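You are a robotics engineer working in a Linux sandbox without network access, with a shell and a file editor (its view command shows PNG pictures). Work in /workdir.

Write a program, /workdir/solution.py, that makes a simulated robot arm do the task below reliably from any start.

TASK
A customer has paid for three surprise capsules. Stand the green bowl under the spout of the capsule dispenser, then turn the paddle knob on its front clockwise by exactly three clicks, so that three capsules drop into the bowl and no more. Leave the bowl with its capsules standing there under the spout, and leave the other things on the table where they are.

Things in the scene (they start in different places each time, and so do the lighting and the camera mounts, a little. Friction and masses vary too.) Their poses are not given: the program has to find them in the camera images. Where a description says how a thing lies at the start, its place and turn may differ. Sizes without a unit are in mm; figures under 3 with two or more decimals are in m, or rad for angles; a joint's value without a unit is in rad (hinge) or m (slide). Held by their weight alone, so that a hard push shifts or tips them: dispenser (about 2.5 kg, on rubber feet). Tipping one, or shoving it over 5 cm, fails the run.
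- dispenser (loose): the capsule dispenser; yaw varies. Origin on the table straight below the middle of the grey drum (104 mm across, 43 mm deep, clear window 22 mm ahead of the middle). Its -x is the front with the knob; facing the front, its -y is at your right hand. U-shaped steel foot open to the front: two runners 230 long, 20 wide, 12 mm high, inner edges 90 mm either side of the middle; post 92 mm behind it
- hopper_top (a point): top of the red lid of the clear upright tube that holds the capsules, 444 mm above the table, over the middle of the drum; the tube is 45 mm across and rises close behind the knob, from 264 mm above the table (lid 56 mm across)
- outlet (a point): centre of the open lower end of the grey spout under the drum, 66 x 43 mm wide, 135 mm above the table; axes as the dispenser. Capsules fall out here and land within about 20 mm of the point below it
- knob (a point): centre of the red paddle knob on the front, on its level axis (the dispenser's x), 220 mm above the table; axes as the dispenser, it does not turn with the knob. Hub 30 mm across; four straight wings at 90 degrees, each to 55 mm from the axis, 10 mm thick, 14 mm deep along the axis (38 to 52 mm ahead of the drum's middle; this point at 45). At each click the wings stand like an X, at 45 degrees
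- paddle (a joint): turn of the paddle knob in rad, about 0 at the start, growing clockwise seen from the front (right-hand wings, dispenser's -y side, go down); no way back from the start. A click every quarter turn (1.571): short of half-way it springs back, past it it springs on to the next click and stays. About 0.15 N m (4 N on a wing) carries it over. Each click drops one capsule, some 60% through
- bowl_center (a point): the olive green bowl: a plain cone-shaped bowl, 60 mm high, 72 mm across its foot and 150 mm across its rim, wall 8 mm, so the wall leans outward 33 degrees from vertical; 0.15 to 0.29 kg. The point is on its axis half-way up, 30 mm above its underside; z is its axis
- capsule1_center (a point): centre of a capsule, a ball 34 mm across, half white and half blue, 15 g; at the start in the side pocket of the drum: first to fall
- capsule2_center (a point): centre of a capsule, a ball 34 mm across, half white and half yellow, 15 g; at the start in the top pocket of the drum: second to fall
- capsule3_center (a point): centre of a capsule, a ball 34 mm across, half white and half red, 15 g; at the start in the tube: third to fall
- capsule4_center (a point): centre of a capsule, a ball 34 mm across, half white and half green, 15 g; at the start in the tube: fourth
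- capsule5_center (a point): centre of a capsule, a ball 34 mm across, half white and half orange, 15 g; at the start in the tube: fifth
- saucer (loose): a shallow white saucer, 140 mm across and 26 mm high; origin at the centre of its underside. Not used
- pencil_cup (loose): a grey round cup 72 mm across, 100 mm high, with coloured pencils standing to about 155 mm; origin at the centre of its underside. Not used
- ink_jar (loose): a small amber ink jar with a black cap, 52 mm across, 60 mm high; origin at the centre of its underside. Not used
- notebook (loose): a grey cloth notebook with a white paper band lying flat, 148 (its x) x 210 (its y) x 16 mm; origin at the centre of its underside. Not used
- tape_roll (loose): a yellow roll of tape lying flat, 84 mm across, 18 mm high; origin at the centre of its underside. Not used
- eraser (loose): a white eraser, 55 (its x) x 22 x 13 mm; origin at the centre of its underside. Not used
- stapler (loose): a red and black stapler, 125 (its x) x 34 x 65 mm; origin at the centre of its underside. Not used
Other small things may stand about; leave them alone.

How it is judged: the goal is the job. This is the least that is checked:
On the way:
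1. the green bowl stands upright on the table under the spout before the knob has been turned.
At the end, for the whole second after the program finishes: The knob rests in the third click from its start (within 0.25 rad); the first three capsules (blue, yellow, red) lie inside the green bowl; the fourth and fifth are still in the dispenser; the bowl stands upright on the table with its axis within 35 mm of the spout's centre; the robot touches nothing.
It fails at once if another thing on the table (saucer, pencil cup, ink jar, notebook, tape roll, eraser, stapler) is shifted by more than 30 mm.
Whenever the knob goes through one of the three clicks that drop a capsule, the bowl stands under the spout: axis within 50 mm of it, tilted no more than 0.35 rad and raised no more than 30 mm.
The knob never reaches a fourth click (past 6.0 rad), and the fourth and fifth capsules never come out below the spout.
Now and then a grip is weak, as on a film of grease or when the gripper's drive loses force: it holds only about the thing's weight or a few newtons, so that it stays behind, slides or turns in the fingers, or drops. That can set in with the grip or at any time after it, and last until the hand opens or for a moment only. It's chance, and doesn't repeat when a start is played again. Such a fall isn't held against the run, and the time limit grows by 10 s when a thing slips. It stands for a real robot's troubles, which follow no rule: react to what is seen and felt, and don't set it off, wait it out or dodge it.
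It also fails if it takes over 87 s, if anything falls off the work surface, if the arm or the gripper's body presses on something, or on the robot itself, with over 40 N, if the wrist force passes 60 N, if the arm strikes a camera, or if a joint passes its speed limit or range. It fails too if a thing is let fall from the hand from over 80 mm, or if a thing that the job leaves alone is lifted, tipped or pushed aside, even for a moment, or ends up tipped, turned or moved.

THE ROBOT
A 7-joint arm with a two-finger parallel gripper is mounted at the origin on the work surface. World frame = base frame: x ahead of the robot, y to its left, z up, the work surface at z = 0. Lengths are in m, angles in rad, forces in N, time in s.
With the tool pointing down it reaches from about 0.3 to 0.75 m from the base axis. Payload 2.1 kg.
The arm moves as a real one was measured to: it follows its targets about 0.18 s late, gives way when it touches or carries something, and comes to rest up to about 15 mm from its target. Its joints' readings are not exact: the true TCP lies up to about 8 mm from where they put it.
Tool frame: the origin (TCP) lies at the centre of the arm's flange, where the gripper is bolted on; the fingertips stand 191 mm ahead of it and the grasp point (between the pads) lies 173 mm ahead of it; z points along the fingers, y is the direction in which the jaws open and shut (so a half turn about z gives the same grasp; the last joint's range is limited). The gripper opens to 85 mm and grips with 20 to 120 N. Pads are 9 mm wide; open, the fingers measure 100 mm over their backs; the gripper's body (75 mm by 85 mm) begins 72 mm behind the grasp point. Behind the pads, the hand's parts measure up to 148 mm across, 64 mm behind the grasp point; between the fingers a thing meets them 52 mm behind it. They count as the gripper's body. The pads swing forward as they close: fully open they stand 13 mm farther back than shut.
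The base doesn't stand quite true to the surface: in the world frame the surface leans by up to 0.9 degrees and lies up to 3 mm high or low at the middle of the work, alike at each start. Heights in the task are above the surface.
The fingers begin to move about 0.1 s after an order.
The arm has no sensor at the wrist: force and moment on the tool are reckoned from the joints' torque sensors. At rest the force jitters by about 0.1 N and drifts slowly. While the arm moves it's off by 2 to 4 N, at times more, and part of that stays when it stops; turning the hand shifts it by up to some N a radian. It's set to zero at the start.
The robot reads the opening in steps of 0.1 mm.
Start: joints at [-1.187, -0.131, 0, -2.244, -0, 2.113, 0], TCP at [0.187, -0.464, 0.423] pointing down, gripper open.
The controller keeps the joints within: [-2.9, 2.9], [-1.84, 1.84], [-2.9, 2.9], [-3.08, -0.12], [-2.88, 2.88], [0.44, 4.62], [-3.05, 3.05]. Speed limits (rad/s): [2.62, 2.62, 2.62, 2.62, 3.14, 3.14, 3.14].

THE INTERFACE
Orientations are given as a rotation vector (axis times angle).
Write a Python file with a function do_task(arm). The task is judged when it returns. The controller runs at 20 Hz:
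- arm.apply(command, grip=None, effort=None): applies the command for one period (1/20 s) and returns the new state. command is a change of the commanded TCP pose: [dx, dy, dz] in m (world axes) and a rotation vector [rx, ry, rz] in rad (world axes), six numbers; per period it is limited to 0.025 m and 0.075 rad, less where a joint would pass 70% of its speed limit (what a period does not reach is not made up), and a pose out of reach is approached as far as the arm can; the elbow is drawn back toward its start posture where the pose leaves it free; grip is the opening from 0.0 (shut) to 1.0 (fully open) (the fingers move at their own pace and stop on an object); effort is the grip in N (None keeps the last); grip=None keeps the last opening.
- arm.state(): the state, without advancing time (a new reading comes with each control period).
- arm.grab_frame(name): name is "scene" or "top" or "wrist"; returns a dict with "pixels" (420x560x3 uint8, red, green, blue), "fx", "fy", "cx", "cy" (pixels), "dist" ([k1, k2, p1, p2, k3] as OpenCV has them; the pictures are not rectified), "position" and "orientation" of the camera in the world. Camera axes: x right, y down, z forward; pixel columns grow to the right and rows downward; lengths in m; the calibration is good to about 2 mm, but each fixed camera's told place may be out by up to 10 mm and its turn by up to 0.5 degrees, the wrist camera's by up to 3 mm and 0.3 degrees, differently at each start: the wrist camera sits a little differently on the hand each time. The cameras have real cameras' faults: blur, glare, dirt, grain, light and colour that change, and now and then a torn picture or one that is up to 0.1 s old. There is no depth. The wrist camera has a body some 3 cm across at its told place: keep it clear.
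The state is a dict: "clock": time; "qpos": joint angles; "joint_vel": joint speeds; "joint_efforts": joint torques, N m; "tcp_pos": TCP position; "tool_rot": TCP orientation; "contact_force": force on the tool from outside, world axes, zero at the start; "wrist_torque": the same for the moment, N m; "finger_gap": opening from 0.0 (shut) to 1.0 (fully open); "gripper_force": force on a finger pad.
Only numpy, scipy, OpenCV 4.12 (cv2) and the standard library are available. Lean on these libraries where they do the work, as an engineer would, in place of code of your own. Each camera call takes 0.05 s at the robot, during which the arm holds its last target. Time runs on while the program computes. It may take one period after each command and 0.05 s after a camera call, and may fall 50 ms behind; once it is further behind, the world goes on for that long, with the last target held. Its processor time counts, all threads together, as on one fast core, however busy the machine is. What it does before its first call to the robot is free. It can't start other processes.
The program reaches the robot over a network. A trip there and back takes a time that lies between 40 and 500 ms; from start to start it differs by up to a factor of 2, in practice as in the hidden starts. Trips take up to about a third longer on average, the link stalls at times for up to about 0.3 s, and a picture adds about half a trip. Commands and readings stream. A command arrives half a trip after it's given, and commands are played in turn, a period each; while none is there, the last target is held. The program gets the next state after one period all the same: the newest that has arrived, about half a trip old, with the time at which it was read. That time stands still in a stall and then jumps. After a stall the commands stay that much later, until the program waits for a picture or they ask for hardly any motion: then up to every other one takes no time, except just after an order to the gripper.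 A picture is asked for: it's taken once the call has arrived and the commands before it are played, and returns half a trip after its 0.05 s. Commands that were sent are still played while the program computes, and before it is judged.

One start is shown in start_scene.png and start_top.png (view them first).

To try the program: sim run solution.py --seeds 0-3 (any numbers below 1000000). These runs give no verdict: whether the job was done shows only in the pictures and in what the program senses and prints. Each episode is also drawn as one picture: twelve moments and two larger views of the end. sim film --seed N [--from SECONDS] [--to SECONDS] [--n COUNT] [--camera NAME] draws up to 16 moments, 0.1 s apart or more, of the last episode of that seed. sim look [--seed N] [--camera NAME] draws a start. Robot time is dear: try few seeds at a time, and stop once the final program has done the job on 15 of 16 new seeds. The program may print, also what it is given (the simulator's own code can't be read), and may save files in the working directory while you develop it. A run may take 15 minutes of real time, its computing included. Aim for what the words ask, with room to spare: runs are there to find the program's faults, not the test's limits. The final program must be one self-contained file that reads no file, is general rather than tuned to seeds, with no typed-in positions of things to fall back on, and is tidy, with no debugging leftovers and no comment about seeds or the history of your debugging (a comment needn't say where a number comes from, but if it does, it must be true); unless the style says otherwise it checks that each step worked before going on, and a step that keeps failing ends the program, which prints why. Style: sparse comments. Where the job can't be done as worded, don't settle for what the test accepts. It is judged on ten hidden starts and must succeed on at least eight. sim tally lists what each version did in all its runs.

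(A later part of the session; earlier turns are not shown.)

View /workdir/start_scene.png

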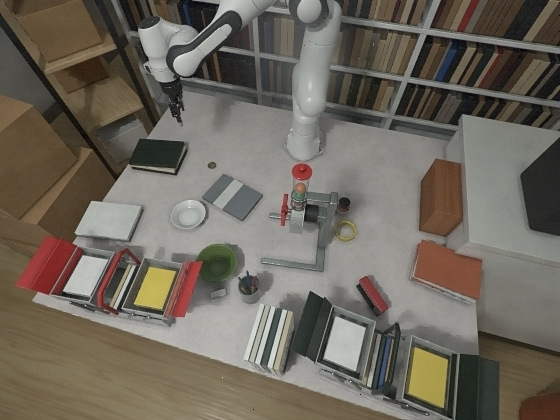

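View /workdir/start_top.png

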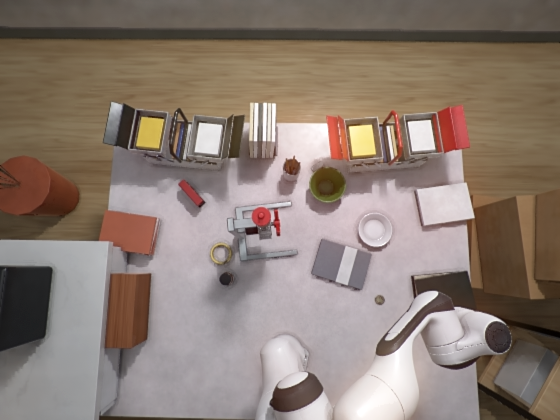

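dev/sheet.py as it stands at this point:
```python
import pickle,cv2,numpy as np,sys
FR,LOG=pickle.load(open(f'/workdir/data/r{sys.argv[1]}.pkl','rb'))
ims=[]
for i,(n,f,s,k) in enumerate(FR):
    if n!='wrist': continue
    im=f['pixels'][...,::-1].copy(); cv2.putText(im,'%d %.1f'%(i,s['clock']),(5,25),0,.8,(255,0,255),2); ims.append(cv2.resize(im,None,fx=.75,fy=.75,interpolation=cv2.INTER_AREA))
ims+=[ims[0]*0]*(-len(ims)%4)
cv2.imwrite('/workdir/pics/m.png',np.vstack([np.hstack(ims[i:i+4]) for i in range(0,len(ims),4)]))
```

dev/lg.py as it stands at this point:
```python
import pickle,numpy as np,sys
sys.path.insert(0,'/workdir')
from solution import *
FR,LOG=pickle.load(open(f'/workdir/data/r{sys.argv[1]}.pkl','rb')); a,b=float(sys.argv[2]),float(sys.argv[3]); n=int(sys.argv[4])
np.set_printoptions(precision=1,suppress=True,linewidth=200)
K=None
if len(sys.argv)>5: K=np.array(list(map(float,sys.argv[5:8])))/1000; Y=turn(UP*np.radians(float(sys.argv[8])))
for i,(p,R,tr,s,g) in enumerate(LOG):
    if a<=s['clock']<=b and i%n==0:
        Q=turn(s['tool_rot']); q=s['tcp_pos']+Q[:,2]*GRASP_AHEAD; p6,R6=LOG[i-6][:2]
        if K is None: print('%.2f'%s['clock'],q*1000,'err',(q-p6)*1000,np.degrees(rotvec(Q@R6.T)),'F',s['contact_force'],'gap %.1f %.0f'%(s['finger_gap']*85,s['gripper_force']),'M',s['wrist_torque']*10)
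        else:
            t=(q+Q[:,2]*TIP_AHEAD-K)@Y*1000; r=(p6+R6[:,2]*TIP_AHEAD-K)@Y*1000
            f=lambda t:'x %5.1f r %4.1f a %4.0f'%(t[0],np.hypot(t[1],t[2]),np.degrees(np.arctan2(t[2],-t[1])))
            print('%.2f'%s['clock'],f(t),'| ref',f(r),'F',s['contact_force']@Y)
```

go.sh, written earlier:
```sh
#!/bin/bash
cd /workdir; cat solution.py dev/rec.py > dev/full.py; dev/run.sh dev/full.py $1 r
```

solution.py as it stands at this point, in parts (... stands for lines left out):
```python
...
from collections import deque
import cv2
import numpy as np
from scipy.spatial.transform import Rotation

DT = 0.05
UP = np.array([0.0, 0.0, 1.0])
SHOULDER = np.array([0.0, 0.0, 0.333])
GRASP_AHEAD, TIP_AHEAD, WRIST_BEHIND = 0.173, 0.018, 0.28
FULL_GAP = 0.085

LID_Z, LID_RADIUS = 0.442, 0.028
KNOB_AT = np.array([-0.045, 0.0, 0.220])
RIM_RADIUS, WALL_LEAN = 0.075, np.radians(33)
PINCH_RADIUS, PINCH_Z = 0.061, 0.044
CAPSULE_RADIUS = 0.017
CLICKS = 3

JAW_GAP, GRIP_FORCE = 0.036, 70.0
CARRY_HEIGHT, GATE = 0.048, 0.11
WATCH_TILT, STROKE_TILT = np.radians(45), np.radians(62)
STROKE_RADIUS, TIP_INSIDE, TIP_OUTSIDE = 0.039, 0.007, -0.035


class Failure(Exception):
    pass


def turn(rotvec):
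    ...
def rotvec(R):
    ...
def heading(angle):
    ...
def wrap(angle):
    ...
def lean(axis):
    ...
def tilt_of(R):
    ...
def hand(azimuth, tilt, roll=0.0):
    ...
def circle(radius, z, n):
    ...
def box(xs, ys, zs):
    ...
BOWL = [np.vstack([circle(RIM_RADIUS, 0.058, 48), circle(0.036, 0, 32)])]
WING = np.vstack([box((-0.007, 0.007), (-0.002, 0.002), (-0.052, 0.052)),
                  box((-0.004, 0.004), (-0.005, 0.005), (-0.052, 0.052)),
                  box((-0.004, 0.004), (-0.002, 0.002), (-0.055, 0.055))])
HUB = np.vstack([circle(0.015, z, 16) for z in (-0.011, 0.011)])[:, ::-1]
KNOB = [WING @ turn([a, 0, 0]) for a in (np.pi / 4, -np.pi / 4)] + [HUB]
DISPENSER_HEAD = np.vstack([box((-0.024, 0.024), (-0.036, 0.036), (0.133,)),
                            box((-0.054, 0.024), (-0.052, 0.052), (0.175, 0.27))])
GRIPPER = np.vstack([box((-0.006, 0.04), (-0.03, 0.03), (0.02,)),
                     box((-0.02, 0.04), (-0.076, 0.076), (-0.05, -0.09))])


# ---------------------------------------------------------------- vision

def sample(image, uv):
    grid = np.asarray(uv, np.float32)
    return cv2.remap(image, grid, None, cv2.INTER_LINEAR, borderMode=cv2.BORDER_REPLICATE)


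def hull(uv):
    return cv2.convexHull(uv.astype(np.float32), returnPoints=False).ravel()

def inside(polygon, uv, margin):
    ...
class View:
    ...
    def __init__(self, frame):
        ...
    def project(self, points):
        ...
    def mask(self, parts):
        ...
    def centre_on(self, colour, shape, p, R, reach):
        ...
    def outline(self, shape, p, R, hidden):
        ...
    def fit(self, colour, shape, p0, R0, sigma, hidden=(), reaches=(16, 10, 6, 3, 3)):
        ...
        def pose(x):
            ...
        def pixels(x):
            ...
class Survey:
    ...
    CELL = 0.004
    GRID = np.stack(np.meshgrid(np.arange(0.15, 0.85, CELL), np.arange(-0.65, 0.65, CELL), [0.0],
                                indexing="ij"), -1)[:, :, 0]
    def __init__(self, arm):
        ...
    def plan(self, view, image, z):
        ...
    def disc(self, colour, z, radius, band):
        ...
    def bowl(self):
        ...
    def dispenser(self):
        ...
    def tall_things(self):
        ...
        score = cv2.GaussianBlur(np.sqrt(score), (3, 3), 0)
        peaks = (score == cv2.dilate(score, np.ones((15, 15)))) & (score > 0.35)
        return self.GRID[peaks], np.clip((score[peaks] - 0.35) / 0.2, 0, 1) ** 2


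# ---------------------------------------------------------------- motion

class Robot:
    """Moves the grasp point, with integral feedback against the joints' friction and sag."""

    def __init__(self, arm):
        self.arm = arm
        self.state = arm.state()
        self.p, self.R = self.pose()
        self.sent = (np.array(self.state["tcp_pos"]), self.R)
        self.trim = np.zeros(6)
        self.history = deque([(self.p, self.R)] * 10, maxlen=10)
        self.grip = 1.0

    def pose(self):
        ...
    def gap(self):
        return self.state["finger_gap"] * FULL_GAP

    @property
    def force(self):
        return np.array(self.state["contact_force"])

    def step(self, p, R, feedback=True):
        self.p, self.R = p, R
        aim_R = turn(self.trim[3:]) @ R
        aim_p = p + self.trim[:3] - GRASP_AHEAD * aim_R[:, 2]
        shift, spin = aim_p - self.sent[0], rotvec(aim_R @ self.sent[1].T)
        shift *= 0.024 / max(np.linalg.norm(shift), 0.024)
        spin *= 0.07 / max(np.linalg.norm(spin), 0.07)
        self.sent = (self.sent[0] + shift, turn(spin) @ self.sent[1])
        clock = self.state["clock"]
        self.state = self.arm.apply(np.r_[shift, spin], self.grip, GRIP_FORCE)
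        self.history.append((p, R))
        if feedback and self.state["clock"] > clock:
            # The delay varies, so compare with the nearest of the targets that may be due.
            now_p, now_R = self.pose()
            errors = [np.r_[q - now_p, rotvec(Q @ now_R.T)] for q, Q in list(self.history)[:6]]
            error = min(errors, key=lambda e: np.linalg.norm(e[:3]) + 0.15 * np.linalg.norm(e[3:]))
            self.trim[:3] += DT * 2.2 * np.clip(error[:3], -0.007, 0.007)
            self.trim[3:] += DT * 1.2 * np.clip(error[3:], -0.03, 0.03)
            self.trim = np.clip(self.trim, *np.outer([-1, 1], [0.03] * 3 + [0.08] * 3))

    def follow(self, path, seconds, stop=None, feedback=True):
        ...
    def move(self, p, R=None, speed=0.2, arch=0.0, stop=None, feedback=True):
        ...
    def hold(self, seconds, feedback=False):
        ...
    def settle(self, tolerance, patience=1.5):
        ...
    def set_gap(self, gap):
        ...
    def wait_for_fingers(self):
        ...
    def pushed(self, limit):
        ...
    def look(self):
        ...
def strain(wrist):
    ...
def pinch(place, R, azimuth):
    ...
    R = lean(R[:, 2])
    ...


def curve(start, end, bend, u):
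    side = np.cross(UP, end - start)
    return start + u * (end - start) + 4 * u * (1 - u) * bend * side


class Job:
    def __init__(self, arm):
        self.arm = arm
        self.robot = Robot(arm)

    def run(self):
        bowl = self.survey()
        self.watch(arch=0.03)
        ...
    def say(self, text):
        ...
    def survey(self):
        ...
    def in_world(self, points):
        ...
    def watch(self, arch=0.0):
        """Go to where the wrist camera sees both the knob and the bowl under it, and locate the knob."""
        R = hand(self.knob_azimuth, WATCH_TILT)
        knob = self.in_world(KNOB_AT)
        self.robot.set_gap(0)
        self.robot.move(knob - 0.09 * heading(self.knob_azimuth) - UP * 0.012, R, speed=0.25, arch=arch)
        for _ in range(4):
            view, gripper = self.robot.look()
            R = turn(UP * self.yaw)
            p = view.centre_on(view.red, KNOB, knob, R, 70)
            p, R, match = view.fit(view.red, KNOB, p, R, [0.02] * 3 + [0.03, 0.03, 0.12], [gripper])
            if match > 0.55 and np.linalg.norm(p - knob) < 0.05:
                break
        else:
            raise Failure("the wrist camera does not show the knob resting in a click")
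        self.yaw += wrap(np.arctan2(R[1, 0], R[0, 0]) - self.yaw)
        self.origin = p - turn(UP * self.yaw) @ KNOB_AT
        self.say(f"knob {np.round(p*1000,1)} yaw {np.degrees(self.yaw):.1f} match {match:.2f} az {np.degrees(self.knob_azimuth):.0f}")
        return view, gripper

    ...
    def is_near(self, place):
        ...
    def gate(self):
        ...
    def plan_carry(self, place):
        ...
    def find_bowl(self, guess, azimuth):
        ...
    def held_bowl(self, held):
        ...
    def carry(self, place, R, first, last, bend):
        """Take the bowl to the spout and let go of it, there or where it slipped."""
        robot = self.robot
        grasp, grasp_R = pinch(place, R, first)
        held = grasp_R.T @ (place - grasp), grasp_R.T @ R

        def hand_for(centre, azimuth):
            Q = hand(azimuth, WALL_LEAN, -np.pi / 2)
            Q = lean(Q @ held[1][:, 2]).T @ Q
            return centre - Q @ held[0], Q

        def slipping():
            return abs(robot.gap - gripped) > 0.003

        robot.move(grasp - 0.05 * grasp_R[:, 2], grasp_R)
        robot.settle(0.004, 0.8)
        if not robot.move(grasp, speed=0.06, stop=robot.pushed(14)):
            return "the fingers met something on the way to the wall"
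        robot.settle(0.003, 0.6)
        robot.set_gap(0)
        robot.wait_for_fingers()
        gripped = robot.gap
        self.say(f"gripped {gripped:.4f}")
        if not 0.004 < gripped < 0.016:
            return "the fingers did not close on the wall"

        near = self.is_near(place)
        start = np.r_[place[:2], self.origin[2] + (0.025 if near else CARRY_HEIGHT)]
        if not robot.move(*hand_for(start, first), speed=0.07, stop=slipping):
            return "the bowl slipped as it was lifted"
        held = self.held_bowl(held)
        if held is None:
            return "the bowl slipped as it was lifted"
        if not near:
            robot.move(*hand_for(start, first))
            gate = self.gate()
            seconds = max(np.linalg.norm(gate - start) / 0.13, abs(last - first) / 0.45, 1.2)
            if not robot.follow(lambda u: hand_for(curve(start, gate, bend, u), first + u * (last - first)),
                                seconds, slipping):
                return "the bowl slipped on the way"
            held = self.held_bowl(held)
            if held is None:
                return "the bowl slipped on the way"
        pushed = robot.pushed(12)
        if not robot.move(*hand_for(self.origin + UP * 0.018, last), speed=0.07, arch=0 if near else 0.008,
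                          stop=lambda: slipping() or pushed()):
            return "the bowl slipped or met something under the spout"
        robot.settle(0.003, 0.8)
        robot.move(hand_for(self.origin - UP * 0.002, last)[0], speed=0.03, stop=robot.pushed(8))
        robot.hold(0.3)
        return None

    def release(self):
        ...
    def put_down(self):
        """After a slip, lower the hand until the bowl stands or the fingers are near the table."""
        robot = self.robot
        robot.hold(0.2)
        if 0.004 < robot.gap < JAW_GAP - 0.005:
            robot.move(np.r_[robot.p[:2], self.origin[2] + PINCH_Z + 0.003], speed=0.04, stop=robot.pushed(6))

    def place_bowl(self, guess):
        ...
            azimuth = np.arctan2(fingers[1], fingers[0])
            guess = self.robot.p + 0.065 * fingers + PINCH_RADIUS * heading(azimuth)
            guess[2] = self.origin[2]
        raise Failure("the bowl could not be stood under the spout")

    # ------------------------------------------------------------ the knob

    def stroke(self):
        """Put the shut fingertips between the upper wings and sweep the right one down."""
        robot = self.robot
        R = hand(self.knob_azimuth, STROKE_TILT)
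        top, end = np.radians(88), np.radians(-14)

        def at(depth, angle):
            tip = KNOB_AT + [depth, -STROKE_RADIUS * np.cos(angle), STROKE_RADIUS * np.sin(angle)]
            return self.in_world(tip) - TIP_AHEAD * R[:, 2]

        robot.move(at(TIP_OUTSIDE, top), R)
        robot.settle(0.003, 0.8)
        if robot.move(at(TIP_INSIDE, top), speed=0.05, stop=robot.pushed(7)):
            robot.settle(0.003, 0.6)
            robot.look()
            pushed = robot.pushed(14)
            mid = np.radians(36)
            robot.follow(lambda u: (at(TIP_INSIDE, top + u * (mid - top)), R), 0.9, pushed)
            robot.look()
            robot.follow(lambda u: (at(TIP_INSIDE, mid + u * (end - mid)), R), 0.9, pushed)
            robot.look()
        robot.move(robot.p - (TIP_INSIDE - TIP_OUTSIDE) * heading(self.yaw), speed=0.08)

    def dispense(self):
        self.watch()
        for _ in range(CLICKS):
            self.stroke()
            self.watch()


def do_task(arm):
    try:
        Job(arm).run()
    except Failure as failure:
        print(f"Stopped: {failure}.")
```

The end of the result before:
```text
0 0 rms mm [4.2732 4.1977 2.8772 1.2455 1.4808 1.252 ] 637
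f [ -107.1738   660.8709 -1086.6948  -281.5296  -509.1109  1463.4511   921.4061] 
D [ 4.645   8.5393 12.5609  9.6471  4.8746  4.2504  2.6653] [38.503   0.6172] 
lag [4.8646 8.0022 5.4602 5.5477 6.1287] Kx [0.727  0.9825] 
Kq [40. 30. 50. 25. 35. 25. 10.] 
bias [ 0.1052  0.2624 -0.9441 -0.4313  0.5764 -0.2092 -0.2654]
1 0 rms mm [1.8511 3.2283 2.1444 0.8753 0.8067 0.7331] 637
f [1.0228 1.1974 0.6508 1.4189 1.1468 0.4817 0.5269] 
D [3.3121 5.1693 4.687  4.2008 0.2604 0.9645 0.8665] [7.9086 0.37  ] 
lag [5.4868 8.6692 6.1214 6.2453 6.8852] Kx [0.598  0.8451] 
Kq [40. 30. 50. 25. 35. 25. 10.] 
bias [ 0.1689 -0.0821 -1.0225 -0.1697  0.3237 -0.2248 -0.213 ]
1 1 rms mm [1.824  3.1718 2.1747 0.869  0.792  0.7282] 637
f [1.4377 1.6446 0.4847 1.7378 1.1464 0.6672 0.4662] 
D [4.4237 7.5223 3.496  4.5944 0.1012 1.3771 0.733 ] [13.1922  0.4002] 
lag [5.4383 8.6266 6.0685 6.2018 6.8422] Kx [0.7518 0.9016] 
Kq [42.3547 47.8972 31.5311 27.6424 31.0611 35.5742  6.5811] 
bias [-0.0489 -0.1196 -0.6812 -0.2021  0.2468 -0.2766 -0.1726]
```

```bash
cd /workdir; python3 - <<'E'
s=open('solution.py').read()
def rep(a,b):
    global s
    assert s.count(a)==1,a
    s=s.replace(a,b)
rep("""FULL_GAP = 0.085
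""","""FULL_GAP = 0.085
# Modified Denavit-Hartenberg rows (a, d, alpha), and a rough model of how the arm gives way.
LINKS = [(0, 0.333, 0), (0, 0, -np.pi / 2), (0, 0.316, np.pi / 2), (0.0825, 0, np.pi / 2),
         (-0.0825, 0.384, -np.pi / 2), (0, 0, np.pi / 2), (0.088, 0.107, np.pi / 2)]
JOINT_STIFFNESS = np.diag([40.0, 30, 50, 25, 35, 25, 10])
TOOL_STIFFNESS = np.diag([450.0] * 3 + [13.0] * 3)
JOINT_FRICTION = np.array([0.85, 1.0, 0.55, 1.15, 0.9, 0.4, 0.42])
JOINT_DAMPING = np.array([3.3, 5.2, 4.7, 4.2, 0.3, 1.0, 0.9])
""")
rep("""class Robot:
    \"\"\"Moves the grasp point, with integral feedback against the joints' friction and sag.\"\"\"
""","""def jacobian(q):
    T, frames = np.eye(4), []
    for (a, d, alpha), angle in zip(LINKS, q):
        c, s, ca, sa = np.cos(angle), np.sin(angle), np.cos(alpha), np.sin(alpha)
        T = T @ [[c, -s, 0, a], [s * ca, c * ca, -sa, -d * sa], [s * sa, c * sa, ca, d * ca], [0, 0, 0, 1]]
        frames.append(T[:3])
    axes, origins = np.array(frames)[:, :, 2], np.array(frames)[:, :, 3]
    return np.c_[np.cross(axes, origins[-1] - origins), axes].T


class Robot:
    \"\"\"Moves the grasp point, leading it against joint friction and trimming away what error is left.\"\"\"
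""")
rep("""        self.history = deque([(self.p, self.R)] * 10, maxlen=10)
""","""        self.sliding = np.zeros(7)
        self.history = deque([(self.p, self.R)] * 12, maxlen=12)
""")
rep("""    def step(self, p, R, feedback=True):
        self.p, self.R = p, R
        aim_R = turn(self.trim[3:]) @ R
        aim_p = p + self.trim[:3] - GRASP_AHEAD * aim_R[:, 2]
        shift, spin = aim_p - self.sent[0], rotvec(aim_R @ self.sent[1].T)
""","""    def lead(self, p, R):
        \"\"\"The TCP offset that overcomes the joints' friction on the way to this target.\"\"\"
        J = jacobian(self.state["qpos"])
        twist = np.r_[p - self.p - GRASP_AHEAD * (R - self.R)[:, 2], rotvec(R @ self.R.T)]
        dq = J.T @ np.linalg.solve(J @ J.T + 1e-3 * np.eye(6), twist)
        self.sliding = np.clip(self.sliding + np.clip(dq / 0.002, -0.7, 0.7), -1, 1)
        torque = JOINT_FRICTION * self.sliding + JOINT_DAMPING * dq / DT
        return J @ np.linalg.solve(JOINT_STIFFNESS + J.T @ TOOL_STIFFNESS @ J, torque)

    def step(self, p, R, feedback=True):
        lead = self.lead(p, R)
        self.p, self.R = p, R
        aim_R = turn(self.trim[3:]) @ R
        aim_p = p + self.trim[:3] - GRASP_AHEAD * aim_R[:, 2] + lead[:3]
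        aim_R = turn(lead[3:]) @ aim_R
        shift, spin = aim_p - self.sent[0], rotvec(aim_R @ self.sent[1].T)
""")
rep("list(self.history)[:6]]","list(self.history)[:8]]")
rep("DT * 2.2 * np.clip(error[:3], -0.007, 0.007)","DT * 1.6 * np.clip(error[:3], -0.007, 0.007)")
rep("DT * 1.2 * np.clip(error[3:], -0.03, 0.03)","DT * 0.8 * np.clip(error[3:], -0.03, 0.03)")
rep("WATCH_TILT, STROKE_TILT = np.radians(45)","WATCH_TILT, STROKE_TILT = np.radians(43)")
rep("knob - 0.09 * heading(self.knob_azimuth) - UP * 0.012,","knob - 0.114 * heading(self.knob_azimuth),")
rep("STROKE_RADIUS, TIP_INSIDE, TIP_OUTSIDE = 0.039, 0.007, -0.035","STROKE_RADIUS, TIP_INSIDE, TIP_OUTSIDE = 0.038, 0.007, -0.035")
rep("if not 0.004 < gripped < 0.016:","if not 0.002 < gripped < 0.012:")
rep("if 0.004 < robot.gap < JAW_GAP - 0.005:","if 0.002 < robot.gap < JAW_GAP - 0.005:")
rep("abs(robot.gap - gripped) > 0.003","abs(robot.gap - gripped) > 0.002")
rep("""            robot.move(*hand_for(start, first))
""","")
rep("""            if not robot.follow(lambda u: hand_for(curve(start, gate, bend, u), first + u * (last - first)),
                                seconds, slipping):
""","""            robot.move(*hand_for(start, first))
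            if not robot.follow(lambda u: hand_for(curve(start, gate, bend, u), first + u * (last - first)),
                                seconds, slipping):
""")
rep("self.origin - UP * 0.002, last)","self.origin - UP * 0.003, last)")
i=s.index("    def stroke(self):"); j=s.index("def do_task")
s=s[:i]+'''    def stroke(self):
        """Sweep the upper right wing down with the shut fingertips. True if a click was felt."""
        robot = self.robot
        R = hand(self.knob_azimuth, STROKE_TILT)
        frame = turn(UP * self.yaw)
        top, end = np.radians(90), np.radians(-12)
        angles, forces = [], []

        def at(depth, angle):
            tip = KNOB_AT + [depth, -STROKE_RADIUS * np.cos(angle), STROKE_RADIUS * np.sin(angle)]
            return self.in_world(tip) - TIP_AHEAD * R[:, 2]

        def feel():
            p, Q = robot.pose()
            tip = (p + TIP_AHEAD * Q[:, 2] - self.origin) @ frame - KNOB_AT
            angles.append(np.degrees(np.arctan2(tip[2], -tip[1])))
            forces.append(robot.force @ frame)
            return np.linalg.norm(forces[-1] - forces[0]) > 14

        robot.move(at(TIP_OUTSIDE, top), R)
        robot.settle(0.003, 0.8)
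        if robot.move(at(TIP_INSIDE, top), speed=0.05, stop=robot.pushed(7)):
            robot.settle(0.003, 0.6)
            if robot.follow(lambda u: (at(TIP_INSIDE, top + u * (end - top)), R), 1.7, feel):
                robot.follow(lambda u: (robot.p, R), 0.6, feel)
        robot.move(robot.p - (TIP_INSIDE - TIP_OUTSIDE) * frame[:, 0], speed=0.08)
        return felt_click(np.array(angles), np.array(forces))

    def dispense(self):
        empty = self.bowl_colours(*self.watch())
        clicks = seen = 0
        for _ in range(CLICKS + 2):
            felt = self.stroke()
            seen = count_capsules(empty, self.bowl_colours(*self.watch()))
            self.say(f"click {'felt' if felt else 'not felt'}, {seen} in the bowl")
            if felt or seen > clicks:
                clicks += 1
            if clicks == CLICKS:
                break
        else:
            raise Failure(f"the knob went through only {clicks} clicks")
        if seen != CLICKS:
            raise Failure(f"the knob went through {CLICKS} clicks, but the bowl shows {seen} capsules")

    def bowl_colours(self, view, gripper):
        """The bowl's floor from above, at the height of the capsules' centres."""
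        return sample(view.image, view.project(self.bowl + UP * 0.025 + FLOOR @ turn(UP * self.yaw).T))


'''+s[j:]
rep("""class Job:
""","""def felt_click(angles, forces):
    \"\"\"Whether the wing resisted up to near its half-way point and the fingers then got past it.\"\"\"
    pushing = (angles < 45) & (angles > 15)
    free = (angles > 70) | (angles < -3)
    if not pushing.any() or angles[-1] > 3:
        return False
    resistance = (forces[pushing].mean(0) - forces[free].mean(0)) @ [0, 0.3, 0.95]
    print('resistance %.1f end %.0f' % (resistance, angles[-1]))
    return resistance > 1.8


def count_capsules(empty, now):
    \"\"\"Cover what was green in the empty bowl and no longer is with capsule-sized discs.\"\"\"
    def greenness(image):
        r, g, b = cv2.split(image)
        return np.minimum(g - (r + b) / 2, 2 * (g - r)) / ((r + g + b) / 3 + 10)

    radius = np.linalg.norm(FLOOR, axis=-1)
    before, after = greenness(empty), greenness(now)
    level = np.median(before[radius < 0.04])
    changed = ((after < 0.35 * level) & (before - after > 0.35 * level)).astype(np.float32)
    size = round(CAPSULE_RADIUS / FLOOR_CELL)
    disc = cv2.getStructuringElement(cv2.MORPH_ELLIPSE, (2 * size + 1, 2 * size + 1)).astype(np.float32)
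    count = 0
    while True:
        cover = cv2.filter2D(changed, -1, disc / disc.sum()) * (radius < 0.035)
        _, best, _, where = cv2.minMaxLoc(cover)
        print('cover %.2f' % best, end=' ')
        if best < 0.42:
            return count
        cv2.circle(changed, where, size + 3, 0, -1)
        count += 1


class Job:
""")
rep("""

# ---------------------------------------------------------------- vision
""","""FLOOR_CELL = 0.001
FLOOR = np.mgrid[-60:61, -60:61, 0:1].transpose(1, 2, 3, 0)[:, :, 0] * FLOOR_CELL


# ---------------------------------------------------------------- vision
""")
open('solution.py','w').write(s)
E
dev/go.sh 9-10; python3 dev/sheet.py 9
```

View /workdir/pics/m.png

```text
seed 9: ran (44.86 s, 0.07 s of it while the program computed)
  peaks (forces smoothed over 0.04 s; joint_speed as a share of its limit): {'wrist_N': 8.45, 'joint_speed': 0.42}
  printed:
      4.1 s  knob [528.9 245.4 215.7] yaw 133.6 match 0.94 az 128
      4.1 s  plan [114. 114.] bend 0.1 cost 0.06
      6.8 s  bowl [533.   36.3  -5.1] tilt 1.0 match 0.99
      6.8 s  plan [114. 114.] bend 0.1 cost 0.06
      9.6 s  gripped 0.0039
     10.9 s  held [ 5.2 -1.7 -1.3] z 0.044 tilt 3.4 3.2 match 0.85 gap 0.0039 67
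     13.1 s  held [-0.9 -0.3  4.4] z 0.039 tilt 1.1 1.4 match 0.98 gap 0.0039 67
     18.9 s  bowl [497.1 279.2 -10.2] tilt 2.0 match 0.89
     18.9 s  the bowl stands 1 mm from the spout's axis
     22.4 s  knob [528.4 245.3 216.1] yaw 133.5 match 0.94 az 128
    resistance 3.7 end -11
     29.3 s  knob [528.5 245.5 215.8] yaw 134.2 match 0.93 az 128
    cover 0.99 cover 0.06  29.3 s  click felt, 1 in the bowl
    resistance 4.0 end -10
     36.1 s  knob [528.4 245.5 215.8] yaw 134.1 match 0.94 az 128
    cover 0.95 cover 0.80 cover 0.08  36.1 s  click felt, 2 in the bowl
    resistance 4.7 end -13
     43.4 s  knob [528.5 245.5 215.8] yaw 134.2 match 0.93 az 128
    cover 1.00 cover 0.70 cover 0.47 cover 0.41  43.4 s  click felt, 3 in the bowl
seed 10: ran (54.03 s, 0.07 s of it while the program computed)
  peaks (forces smoothed over 0.04 s; joint_speed as a share of its limit): {'wrist_N': 12.43, 'joint_speed': 0.4}
  printed:
      5.0 s  knob [447.6 231.9 215.3] yaw 59.7 match 0.93 az 69
      5.0 s  plan [70. 75.] bend 0.0 cost 0.03
      9.4 s  bowl [ 474.5 -257.3   -9. ] tilt 1.2 match 1.00
      9.4 s  plan [70. 75.] bend 0.0 cost 0.03
     12.4 s  gripped 0.0041
     14.2 s  held [-0.1  1.6 -2.4] z 0.039 tilt 1.6 0.3 match 1.00 gap 0.0041 71
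     19.4 s  held [-0.3  0.4 -0.9] z 0.043 tilt 0.2 0.2 match 1.00 gap 0.0041 71
     25.6 s  bowl [470.5 267.5  -7.6] tilt 1.0 match 1.00
     25.6 s  the bowl stands 3 mm from the spout's axis
     28.9 s  knob [447.7 232.  215.6] yaw 59.9 match 0.92 az 69
    resistance 4.5 end -13
     36.4 s  knob [448.  232.2 215.5] yaw 61.1 match 0.95 az 69
    cover 0.97 cover 0.00  36.4 s  click felt, 1 in the bowl
    resistance 4.1 end -11
     44.4 s  knob [448.  231.9 215.7] yaw 60.5 match 0.95 az 69
    cover 0.98 cover 0.89 cover 0.00  44.4 s  click felt, 2 in the bowl
    resistance 4.5 end -11
     52.5 s  knob [448.  232.2 215.6] yaw 61.1 match 0.95 az 69
    cover 0.99 cover 0.99 cover 0.91 cover 0.01  52.5 s  click felt, 3 in the bowl
seed 9 drawn, picture: /workdir/pics/film_27_9.png
seed 10 drawn, picture: /workdir/pics/film_27_10.png
2 run
```

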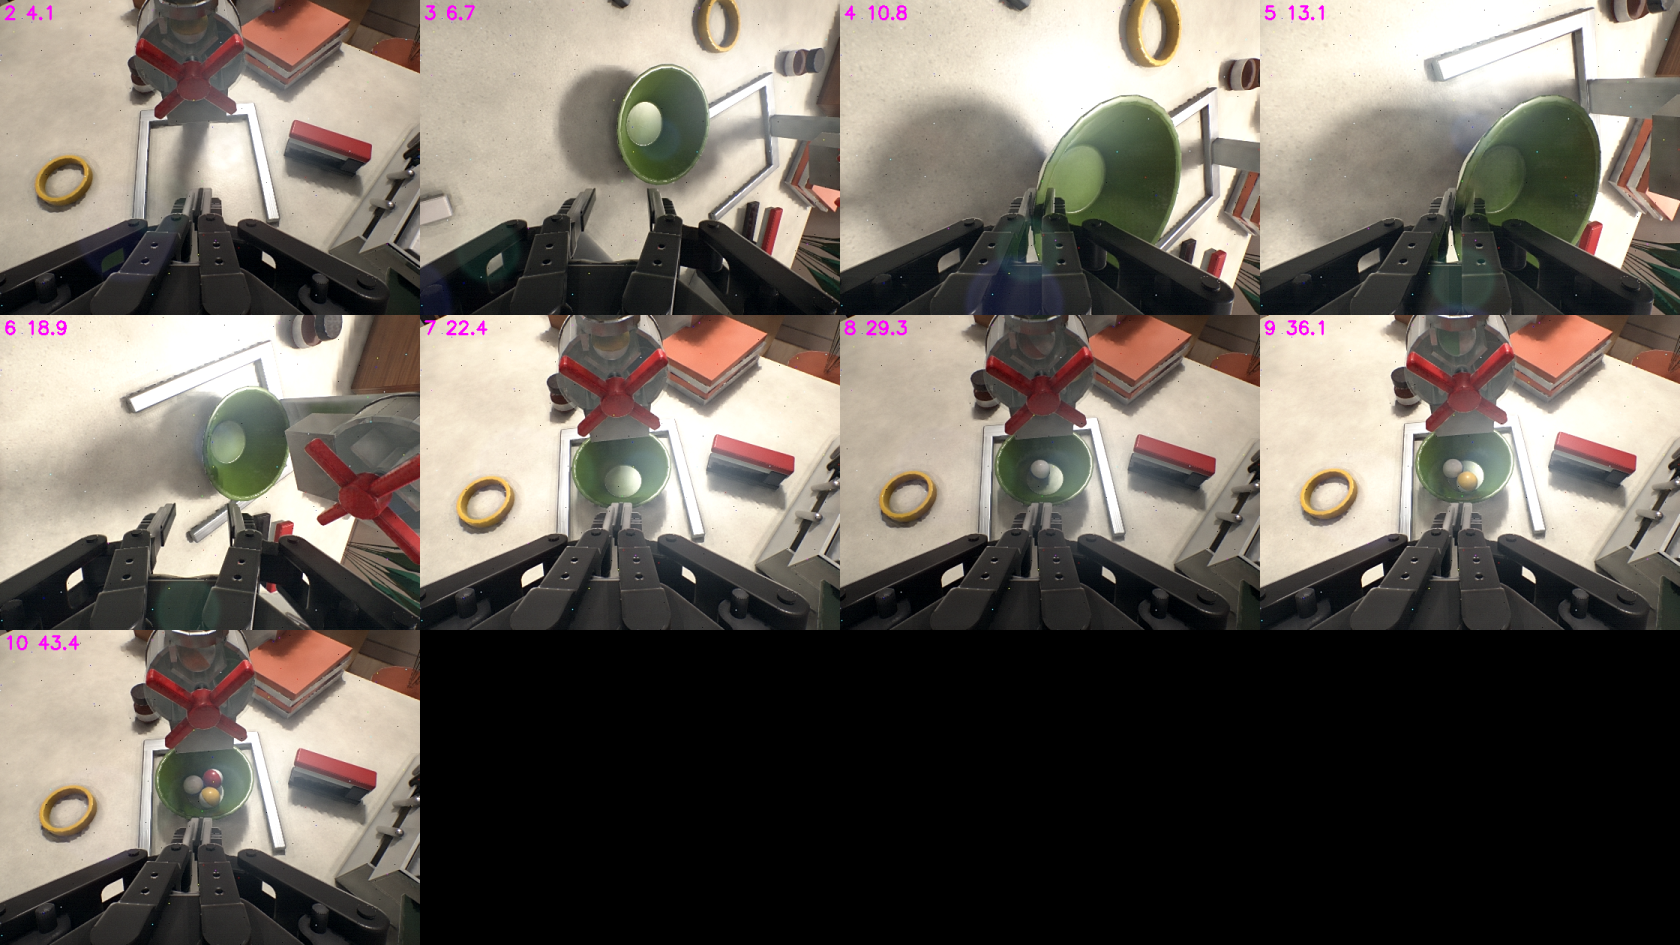

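```bash
cd /workdir; python3 dev/lg.py 9 23.3 28 4 528.4 245.3 216.1 133.5; python3 dev/lg.py 10 30 35 4 447.7 232 215.6 59.9; python3 dev/lg.py 10 9.4 25 5 | cut -c1-110
cat > dev/cnt.py <<'E'
import pickle,sys; sys.path.insert(0,'/workdir')
from solution import *
rows=[]
for k,b,yaw in((9,[497.1,279.2,-10.2],134),(10,[470.5,267.5,-7.6],60)):
    FR,LOG=pickle.load(open(f'/workdir/data/r{k}.pkl','rb'))
    ims=[]
    for n,f,s,i in FR[-4:]:
        v=View(f); ims.append(sample(v.image,v.project(np.array(b)/1000+UP*.025+FLOOR@turn(UP*np.radians(yaw)).T)))
    def greenness(image):
        r, g, b = cv2.split(image)
        return np.minimum(g - (r + b) / 2, 2 * (g - r)) / ((r + g + b) / 3 + 10)
    radius = np.linalg.norm(FLOOR, axis=-1);before=greenness(ims[0]);level = np.median(before[radius < 0.04])
    ms=[np.dstack([((greenness(i) < 0.35 * level) & (before - greenness(i) > 0.35 * level))*255.]*3) for i in ims]
    rows.append(np.hstack([i[...,::-1] for i in ims]+ms[1:]))
cv2.imwrite('/workdir/pics/m.png',cv2.resize(np.vstack(rows).clip(0,255).astype(np.uint8),None,fx=2,fy=2))
E
python3 dev/cnt.py
```

View /workdir/pics/m.png

```text
23.45 x -44.8 r 29.3 a   95 | ref x -42.6 r 32.1 a   92 F [ 0.7 -0.1 -2.7]
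23.66 x -38.1 r 34.4 a   91 | ref x -35.0 r 38.0 a   90 F [-0.1  0.5 -2.2]
23.86 x -37.3 r 36.1 a   91 | ref x -35.0 r 38.0 a   90 F [ 0.6  1.4 -2.3]
24.06 x -37.0 r 37.6 a   90 | ref x -35.0 r 38.0 a   90 F [-0.2  0.9 -2.5]
24.25 x -34.8 r 38.2 a   89 | ref x -33.4 r 38.0 a   90 F [-0.4  0.7 -2.6]
24.46 x -23.3 r 37.0 a   87 | ref x -23.0 r 38.0 a   90 F [ 0.3  0.1 -2.2]
24.66 x  -8.2 r 37.2 a   87 | ref x  -8.5 r 38.0 a   90 F [1.3 0.4 0.2]
24.82 x   1.8 r 38.0 a   89 | ref x   3.5 r 38.0 a   90 F [ 1.1  0.9 -2.9]
25.05 x   6.4 r 38.0 a   90 | ref x   7.0 r 38.0 a   90 F [ 1.5  0.7 -3.1]
25.26 x   6.8 r 37.5 a   90 | ref x   7.0 r 38.0 a   90 F [ 1.4  0.2 -2.4]
25.46 x   6.1 r 37.6 a   88 | ref x   7.0 r 38.0 a   86 F [-0.2  1.  -3. ]
25.67 x   4.7 r 37.0 a   79 | ref x   7.0 r 38.0 a   76 F [ 0.1 -0.1 -2.2]
25.86 x   5.7 r 36.7 a   64 | ref x   7.0 r 38.0 a   61 F [ 0.9  1.4 -3.1]
26.06 x   6.1 r 35.7 a   51 | ref x   7.0 r 38.0 a   43 F [0.4 3.2 0.3]
26.26 x   6.1 r 34.5 a   39 | ref x   7.0 r 38.0 a   26 F [0.2 2.9 1.7]
26.46 x   6.1 r 33.2 a   25 | ref x   7.0 r 38.0 a    9 F [-0.7  1.6 -0. ]
26.66 x   6.3 r 33.9 a    6 | ref x   7.0 r 38.0 a   -4 F [ 0.9  1.1 -1.5]
26.86 x   7.0 r 37.6 a   -8 | ref x   7.0 r 38.0 a  -11 F [ 1.3 -0.1 -3.1]
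27.06 x   7.7 r 38.6 a  -10 | ref x   7.0 r 38.0 a  -12 F [ 1.7  1.2 -1.3]
27.26 x   7.9 r 38.6 a  -10 | ref x   7.0 r 38.0 a  -12 F [ 2.   1.4 -1.3]
27.46 x   7.9 r 38.5 a  -11 | ref x   7.0 r 38.0 a  -12 F [ 1.4  0.3 -1.5]
27.66 x   4.1 r 39.0 a   -8 | ref x   3.3 r 38.0 a  -12 F [ 0.8 -0.1 -2.3]
27.85 x -13.7 r 40.4 a   -3 | ref x -16.9 r 38.0 a  -12 F [ 0.7 -0.3 -3.5]
30.03 x -47.6 r 28.4 a   94 | ref x -41.7 r 32.7 a   87 F [0.9 0.7 1.2]
30.23 x -36.6 r 35.4 a   93 | ref x -35.0 r 38.0 a   90 F [ 0.9 -0.6  0.2]
30.43 x -33.8 r 36.8 a   90 | ref x -35.0 r 38.0 a   90 F [1.2 1.1 1.5]
30.63 x -33.4 r 37.8 a   88 | ref x -34.6 r 38.0 a   90 F [0.7 1.2 1.5]
30.83 x -29.9 r 38.5 a   85 | ref x -26.2 r 38.0 a   90 F [ 1.1 -0.4  1.9]
31.03 x -18.4 r 38.6 a   84 | ref x -12.1 r 38.0 a   90 F [ 1.2 -0.1  1.7]
31.22 x  -4.9 r 38.1 a   85 | ref x   1.1 r 38.0 a   90 F [1.3 0.6 0.7]
31.43 x   6.1 r 37.2 a   88 | ref x   7.0 r 38.0 a   90 F [ 0.9 -0.   1. ]
31.63 x   8.1 r 37.1 a   89 | ref x   7.0 r 38.0 a   90 F [0.4 1.8 0.6]
31.82 x   8.2 r 37.2 a   89 | ref x   7.0 r 38.0 a   89 F [0.7 1.1 0.9]
32.03 x   8.2 r 37.7 a   87 | ref x   7.0 r 38.0 a   82 F [1.4 0.7 0.1]
32.23 x   7.8 r 38.8 a   77 | ref x   7.0 r 38.0 a   69 F [0.6 0.3 0.4]
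32.42 x   7.6 r 38.9 a   63 | ref x   7.0 r 38.0 a   52 F [0.4 1.5 0.6]
32.61 x   7.8 r 37.7 a   53 | ref x   7.0 r 38.0 a   35 F [-1.3  4.1  4.6]
32.83 x   7.5 r 36.2 a   41 | ref x   7.0 r 38.0 a   17 F [-1.1  3.   6.5]
33.02 x   7.4 r 34.5 a   28 | ref x   7.0 r 38.0 a    2 F [-0.   1.7  4.7]
33.23 x   7.2 r 32.9 a   11 | ref x   7.0 r 38.0 a   -8 F [0.8 2.2 1.6]
33.43 x   5.2 r 33.7 a   -7 | ref x   7.0 r 38.0 a  -12 F [0.4 1.3 1.1]
33.63 x   4.3 r 34.9 a  -13 | ref x   7.0 r 38.0 a  -12 F [ 1.4 -0.9  0.8]
33.83 x   3.9 r 35.4 a  -13 | ref x   7.0 r 38.0 a  -12 F [ 0.7 -0.8  0.8]
34.03 x   3.8 r 35.7 a  -13 | ref x   7.0 r 38.0 a  -12 F [ 0.7 -1.   1.3]
34.23 x   2.1 r 37.8 a  -12 | ref x  -5.6 r 38.0 a  -12 F [-0.1  0.2  1.4]
34.42 x -10.0 r 43.5 a  -11 | ref x -27.3 r 38.0 a  -12 F [1.4 0.6 0.6]
34.62 x -30.4 r 47.0 a  -10 | ref x -35.5 r 37.8 a  -12 F [ 1.3 -0.6  0.9]
34.82 x -38.1 r 46.2 a  -12 | ref x -46.1 r 34.7 a  -15 F [ 1.  -0.3  1.1]
9.43 [ 451.3 -387.8  164. ] err [-0.6  0.7 -1.1] [ 1.1 -1.8  1.1] F [-0.2 -1.8 -1.6] gap 36.0 0 M [-5.5  0.6  
9.68 [ 451.4 -387.7  164.1] err [-0.5  0.8 -1. ] [ 1.1 -1.9  1.1] F [-0.3 -1.3 -1.9] gap 36.0 0 M [-5.2  0.2  
9.93 [ 454.3 -387.2  156.6] err [ 4.  -9.2  9.5] [-0.  -2.2  0.7] F [ 0.3 -1.4  0.8] gap 36.0 0 M [-7.3  3.4  
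10.19 [ 452.4 -365.5  124.3] err [ 5.3 -8.8 13.7] [-0.5 -1.6 -0.1] F [-0.1 -0.7 -0.1] gap 36.0 0 M [-6.2  2.7 
10.45 [ 445.3 -342.4   88.7] err [ 0.8 -2.2  6.6] [-0.4 -0.3 -0.6] F [ 0.1 -0.3 -1.7] gap 36.0 0 M [-5.5  1.7 
10.68 [ 442.9 -334.8   80.2] err [-1.4  3.5  1.4] [-0.3  0.1 -0.6] F [-0.1 -0.9 -0.5] gap 36.0 0 M [-6.3  2.5 
10.95 [ 443.1 -334.8   80.4] err [-1.5  2.5  3.2] [-0.3  0.  -0.6] F [-0.4 -1.4  0.7] gap 36.0 0 M [-7.1  4.3 
11.20 [ 446.5 -332.5   72.3] err [-1.2 -3.3  9.3] [-0.4 -0.  -0.5] F [ 0.1 -0.9 -0.5] gap 36.0 0 M [-5.4  1.3 
11.43 [ 450.3 -324.    52.3] err [-1.3 -5.3  7.2] [-0.4  0.3 -0.3] F [-0.  -1.4  0.6] gap 36.0 0 M [-7.2  4.3 
11.69 [ 453.  -316.    35.6] err [-0.6 -2.4 -0.6] [-0.2  0.6 -0.1] F [ 0.  -0.8 -1.2] gap 36.0 0 M [-5.6  1.7 
11.95 [ 453.8 -314.6   33.9] err [ 0.3 -1.1 -2.3] [-0.   0.5 -0.2] F [-0.7 -0.4 -0.7] gap 36.0 0 M [-5.8  1.3 
12.19 [ 454.5 -314.3   35. ] err [ 1.  -0.8 -1.3] [ 0.1  0.3 -0.2] F [-0.5 -0.   2.1] gap 14.0 1 M [-0.3  0.4 
12.44 [ 457.1 -311.6   38. ] err [3.5 1.9 1.7] [ 0.3 -0.   0.1] F [ 1.9 -0.5  2.2] gap 4.1 71 M [ 0.8 -0.3  2.
12.68 [ 456.8 -311.6   38. ] err [3.3 2.  1.7] [ 0.3 -0.1  0. ] F [ 1.6 -0.2  0.7] gap 4.1 71 M [-3.   0.3  1.
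12.93 [ 455.7 -312.4   38.3] err [ 2.2  1.3 -6.9] [ 0.2 -0.  -0. ] F [ 1.3 -0.4 -1.6] gap 4.1 71 M [-11.1   5.
13.20 [ 446.4 -317.2   52.7] err [ -7.   -3.  -16.7] [-0.3  0.9  0.5] F [-1.2 -1.3 -2.3] gap 4.1 71 M [-11.7  
13.45 [ 444.1 -319.    74.1] err [ -9.2  -4.5 -12.5] [-0.7  1.1  0.7] F [ 0.4 -0.6 -2.4] gap 4.1 71 M [-10.6  
14.17 [ 444.  -319.4   83.4] err [-9.3 -4.9 -3.9] [-0.8  1.1  0.6] F [-0.1 -0.8 -2.4] gap 4.1 71 M [-11.1   4.
14.42 [ 444.  -319.4   83.4] err [-9.3 -4.9 -3.9] [-0.8  1.1  0.6] F [-0.5 -0.4 -2.7] gap 4.1 71 M [-10.8   3.
14.66 [ 445.  -317.9   83.3] err [-9.3 -5.6 -2.5] [-1.   1.   0.8] F [-0.4 -0.2 -3.1] gap 4.1 71 M [-10.2   2.
14.89 [ 447.9 -312.7   82.3] err [-5.5 -7.1 -3.5] [-0.7  0.8  0.9] F [-0.2 -2.1 -3.4] gap 4.1 71 M [-10.3   2.
15.17 [ 451.  -295.4   82.3] err [-0.1 -8.4 -3.4] [-0.7  0.4  0.8] F [ 0.6 -1.2 -3.1] gap 4.1 71 M [-11.    3.
15.41 [ 450.  -270.5   85.2] err [  2.5 -11.9  -0.5] [-0.5  0.1  0.5] F [ 1.2 -0.9 -4. ] gap 4.1 71 M [-9.7  1
15.66 [ 447.  -235.8   87.4] err [  4.2 -13.5   1.6] [-0.3  0.1  0.2] F [ 0.2 -0.9 -3.3] gap 4.1 71 M [-10.5  
15.91 [ 442.  -194.6   88.2] err [  4.5 -14.4   2.5] [-0.2  0.1 -0.1] F [-0.7 -1.5 -2.3] gap 4.1 71 M [-11.5  
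16.16 [ 435.4 -151.3   88. ] err [  3.7 -16.8   2.2] [-0.2  0.3 -0.3] F [-0.6 -1.2 -3.6] gap 4.1 71 M [-9.8  2
16.38 [ 429.2 -111.6   87.1] err [  3.6 -24.6   1.4] [-0.1  0.3 -0.5] F [ 0.2 -1.5 -2.3] gap 4.1 71 M [-11.4  
16.65 [421.4 -60.5  85.8] err [  1.7 -20.4   0. ] [-0.1  0.3 -0.3] F [ 0.2 -1.9 -3.1] gap 4.1 71 M [-10.4   2.
16.92 [414.3 -13.1  84.6] err [  0.3 -17.6  -1.2] [-0.2  0.3 -0.3] F [ 0.1 -0.3 -2.3] gap 4.1 71 M [-11.5   4.
17.17 [408.9  27.9  84. ] err [ -0.1 -16.6  -1.8] [-0.2  0.3 -0.3] F [-1.1 -0.4 -2.5] gap 4.1 71 M [-11.2   3.
17.42 [404.6  63.8  83.8] err [ -0.1 -14.2  -2. ] [-0.2  0.3 -0.2] F [-0.2 -1.2 -3.3] gap 4.1 71 M [-9.9  1.9 
17.67 [401.6  92.   83.8] err [  0.1 -10.8  -2. ] [-0.2  0.2 -0.1] F [-0.  -0.8 -2. ] gap 4.1 71 M [-11.8   4.
17.92 [399.7 111.4  83.7] err [-0.1 -5.4 -2.1] [-0.2  0.2  0.1] F [-0.2 -2.3 -3.3] gap 4.1 71 M [-9.9  2.1  4.
18.17 [399.2 117.6  84.1] err [-0.3 -1.6 -1.7] [-0.2  0.2  0.2] F [-0.9 -0.8 -3.6] gap 4.1 71 M [-9.6  1.4  0.
18.42 [399.8 116.2  84.5] err [ 0.3 -3.1 -1.3] [-0.   0.1 -0.1] F [-0.2 -0.4 -2.3] gap 4.1 71 M [-11.8   3.5  
18.66 [399.8 116.2  84.6] err [ 0.3 -3.1 -1.1] [-0.   0.1 -0.2] F [-0.7 -0.6 -2.9] gap 4.1 71 M [-10.8   2.6  
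18.92 [399.9 116.4  84.8] err [ 0.4 -2.8 -1. ] [ 0.   0.1 -0.2] F [-1.4 -0.9 -2.8] gap 4.1 71 M [-10.9   2.6  
19.55 [400.  116.7  85. ] err [ 0.5 -2.5 -0.7] [ 0.1 -0.  -0.2] F [-1.3 -1.2 -2.6] gap 4.1 71 M [-11.6   3.1  
19.80 [400.  116.9  85.1] err [ 0.3 -2.6 -0.7] [ 0.1 -0.  -0.2] F [-1.6 -1.1 -2.8] gap 4.1 71 M [-11.2   2.8  
20.02 [400.8 120.6  85.2] err [-3.5 -7.  -0.5] [-0.   0.1 -0.1] F [-0.9 -1.2 -2.8] gap 4.1 71 M [-11.4   2.8  
20.30 [409.7 136.4  84.6] err [-4.2 -7.7  0.6] [-0.1  0.1  0.1] F [-1.3 -0.5 -3.2] gap 4.1 71 M [-10.5   2.1  
20.55 [421.6 155.   81.1] err [-4.5 -9.9  1.9] [-0.   0.1  0.1] F [-1.  -1.4 -2.2] gap 4.1 71 M [-11.4   3.5  
20.80 [434.6 175.8  73.9] err [ -4.  -10.4   2.7] [0.  0.  0.1] F [ 0.3 -1.6 -3.2] gap 4.1 71 M [-10.5   2.   
21.05 [445.4 196.4  64.6] err [-3.4 -7.5  2.6] [0.1 0.1 0. ] F [ 0.1 -0.7 -2.4] gap 4.1 71 M [-11.4   3.2   1.
21.30 [452.1 210.6  56.9] err [-2.7 -3.4  1. ] [ 0.1  0.3 -0.1] F [ 0.1 -0.4 -4.2] gap 4.1 71 M [-9.2  0.4  0.
21.54 [453.1 215.4  54.9] err [-2.2  0.4 -0.3] [ 0.1  0.3 -0.1] F [-0.  -0.7 -3.3] gap 4.1 71 M [-10.4   1.8  
21.79 [453.2 216.4  55.1] err [-2.1  1.4  0.9] [ 0.1  0.2 -0.1] F [-0.5 -1.6 -2.5] gap 4.1 71 M [-11.4   3.2  
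22.05 [454.2 216.3  52. ] err [-1.1  1.3  6.2] [ 0.2 -0.1 -0.1] F [-0.5 -1.1 -1.8] gap 4.1 71 M [-11.7   3.8  
22.30 [454.9 214.7  41.6] err [-0.5 -0.3  5.2] [ 0.3  0.  -0.1] F [-1.  -0.2 -2.7] gap 4.1 71 M [-11.6   3.1  
22.54 [455.8 213.7  37.4] err [ 0.4 -1.3  3.1] [ 0.4  0.  -0.2] F [ 0.7 -1.  -2.2] gap 4.1 71 M [-11.7   3.7  
22.79 [455.9 213.6  37.2] err [ 0.5 -1.4  3. ] [ 0.3 -0.  -0.2] F [-0.8 -0.5 -0.5] gap 4.7 49 M [-6.3  4.2  3.
23.05 [458.6 214.5  38.7] err [ 3.2 -0.5  4.4] [ 0.4 -0.3 -0.3] F [-0.6 -0.4 -0.3] gap 35.9 0 M [-6.8  1.9 -0.
23.30 [459.  214.3  38.7] err [ 3.6 -0.7  4.5] [ 0.3 -0.3 -0.4] F [-0.5 -0.5 -1. ] gap 36.0 0 M [-6.2  0.9  0.
23.53 [459.  214.1  38.6] err [ 3.8 -0.5  3.6] [ 0.3 -0.3 -0.4] F [-0.6 -0.7 -0.7] gap 36.0 0 M [-6.   1.3  0.
23.79 [457.4 207.1  46.5] err [ 5.4  4.2 -6.8] [ 0.5 -0.2 -0.2] F [ 0.8 -1.  -1.7] gap 36.0 0 M [-6.1  1.   2.
24.04 [453.1 192.   74.7] err [ 5.6  5.4 -4.3] [ 0.6 -0.4 -0.1] F [-0.4 -2.  -0.4] gap 36.0 0 M [-6.4  1.2  2.
24.29 [448.8 181.3  95. ] err [2.8 1.4 5.3] [ 0.6 -0.7 -0. ] F [ 0.6 -1.9 -0.2] gap 36.0 0 M [-6.4  1.2  3.3]
24.54 [445.6 172.9 106.5] err [ -4.    8.5 -11.7] [0.4 0.1 0.1] F [-1.1  0.4 -2. ] gap 36.0 0 M [-6.1  1.  -0.
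24.79 [451.6 149.5 144.6] err [-3.3  8.1 -7.2] [ 0.6 -0.1  0. ] F [ 0.5  0.2 -0.1] gap 36.0 0 M [-6.3  1.2 -0.
```

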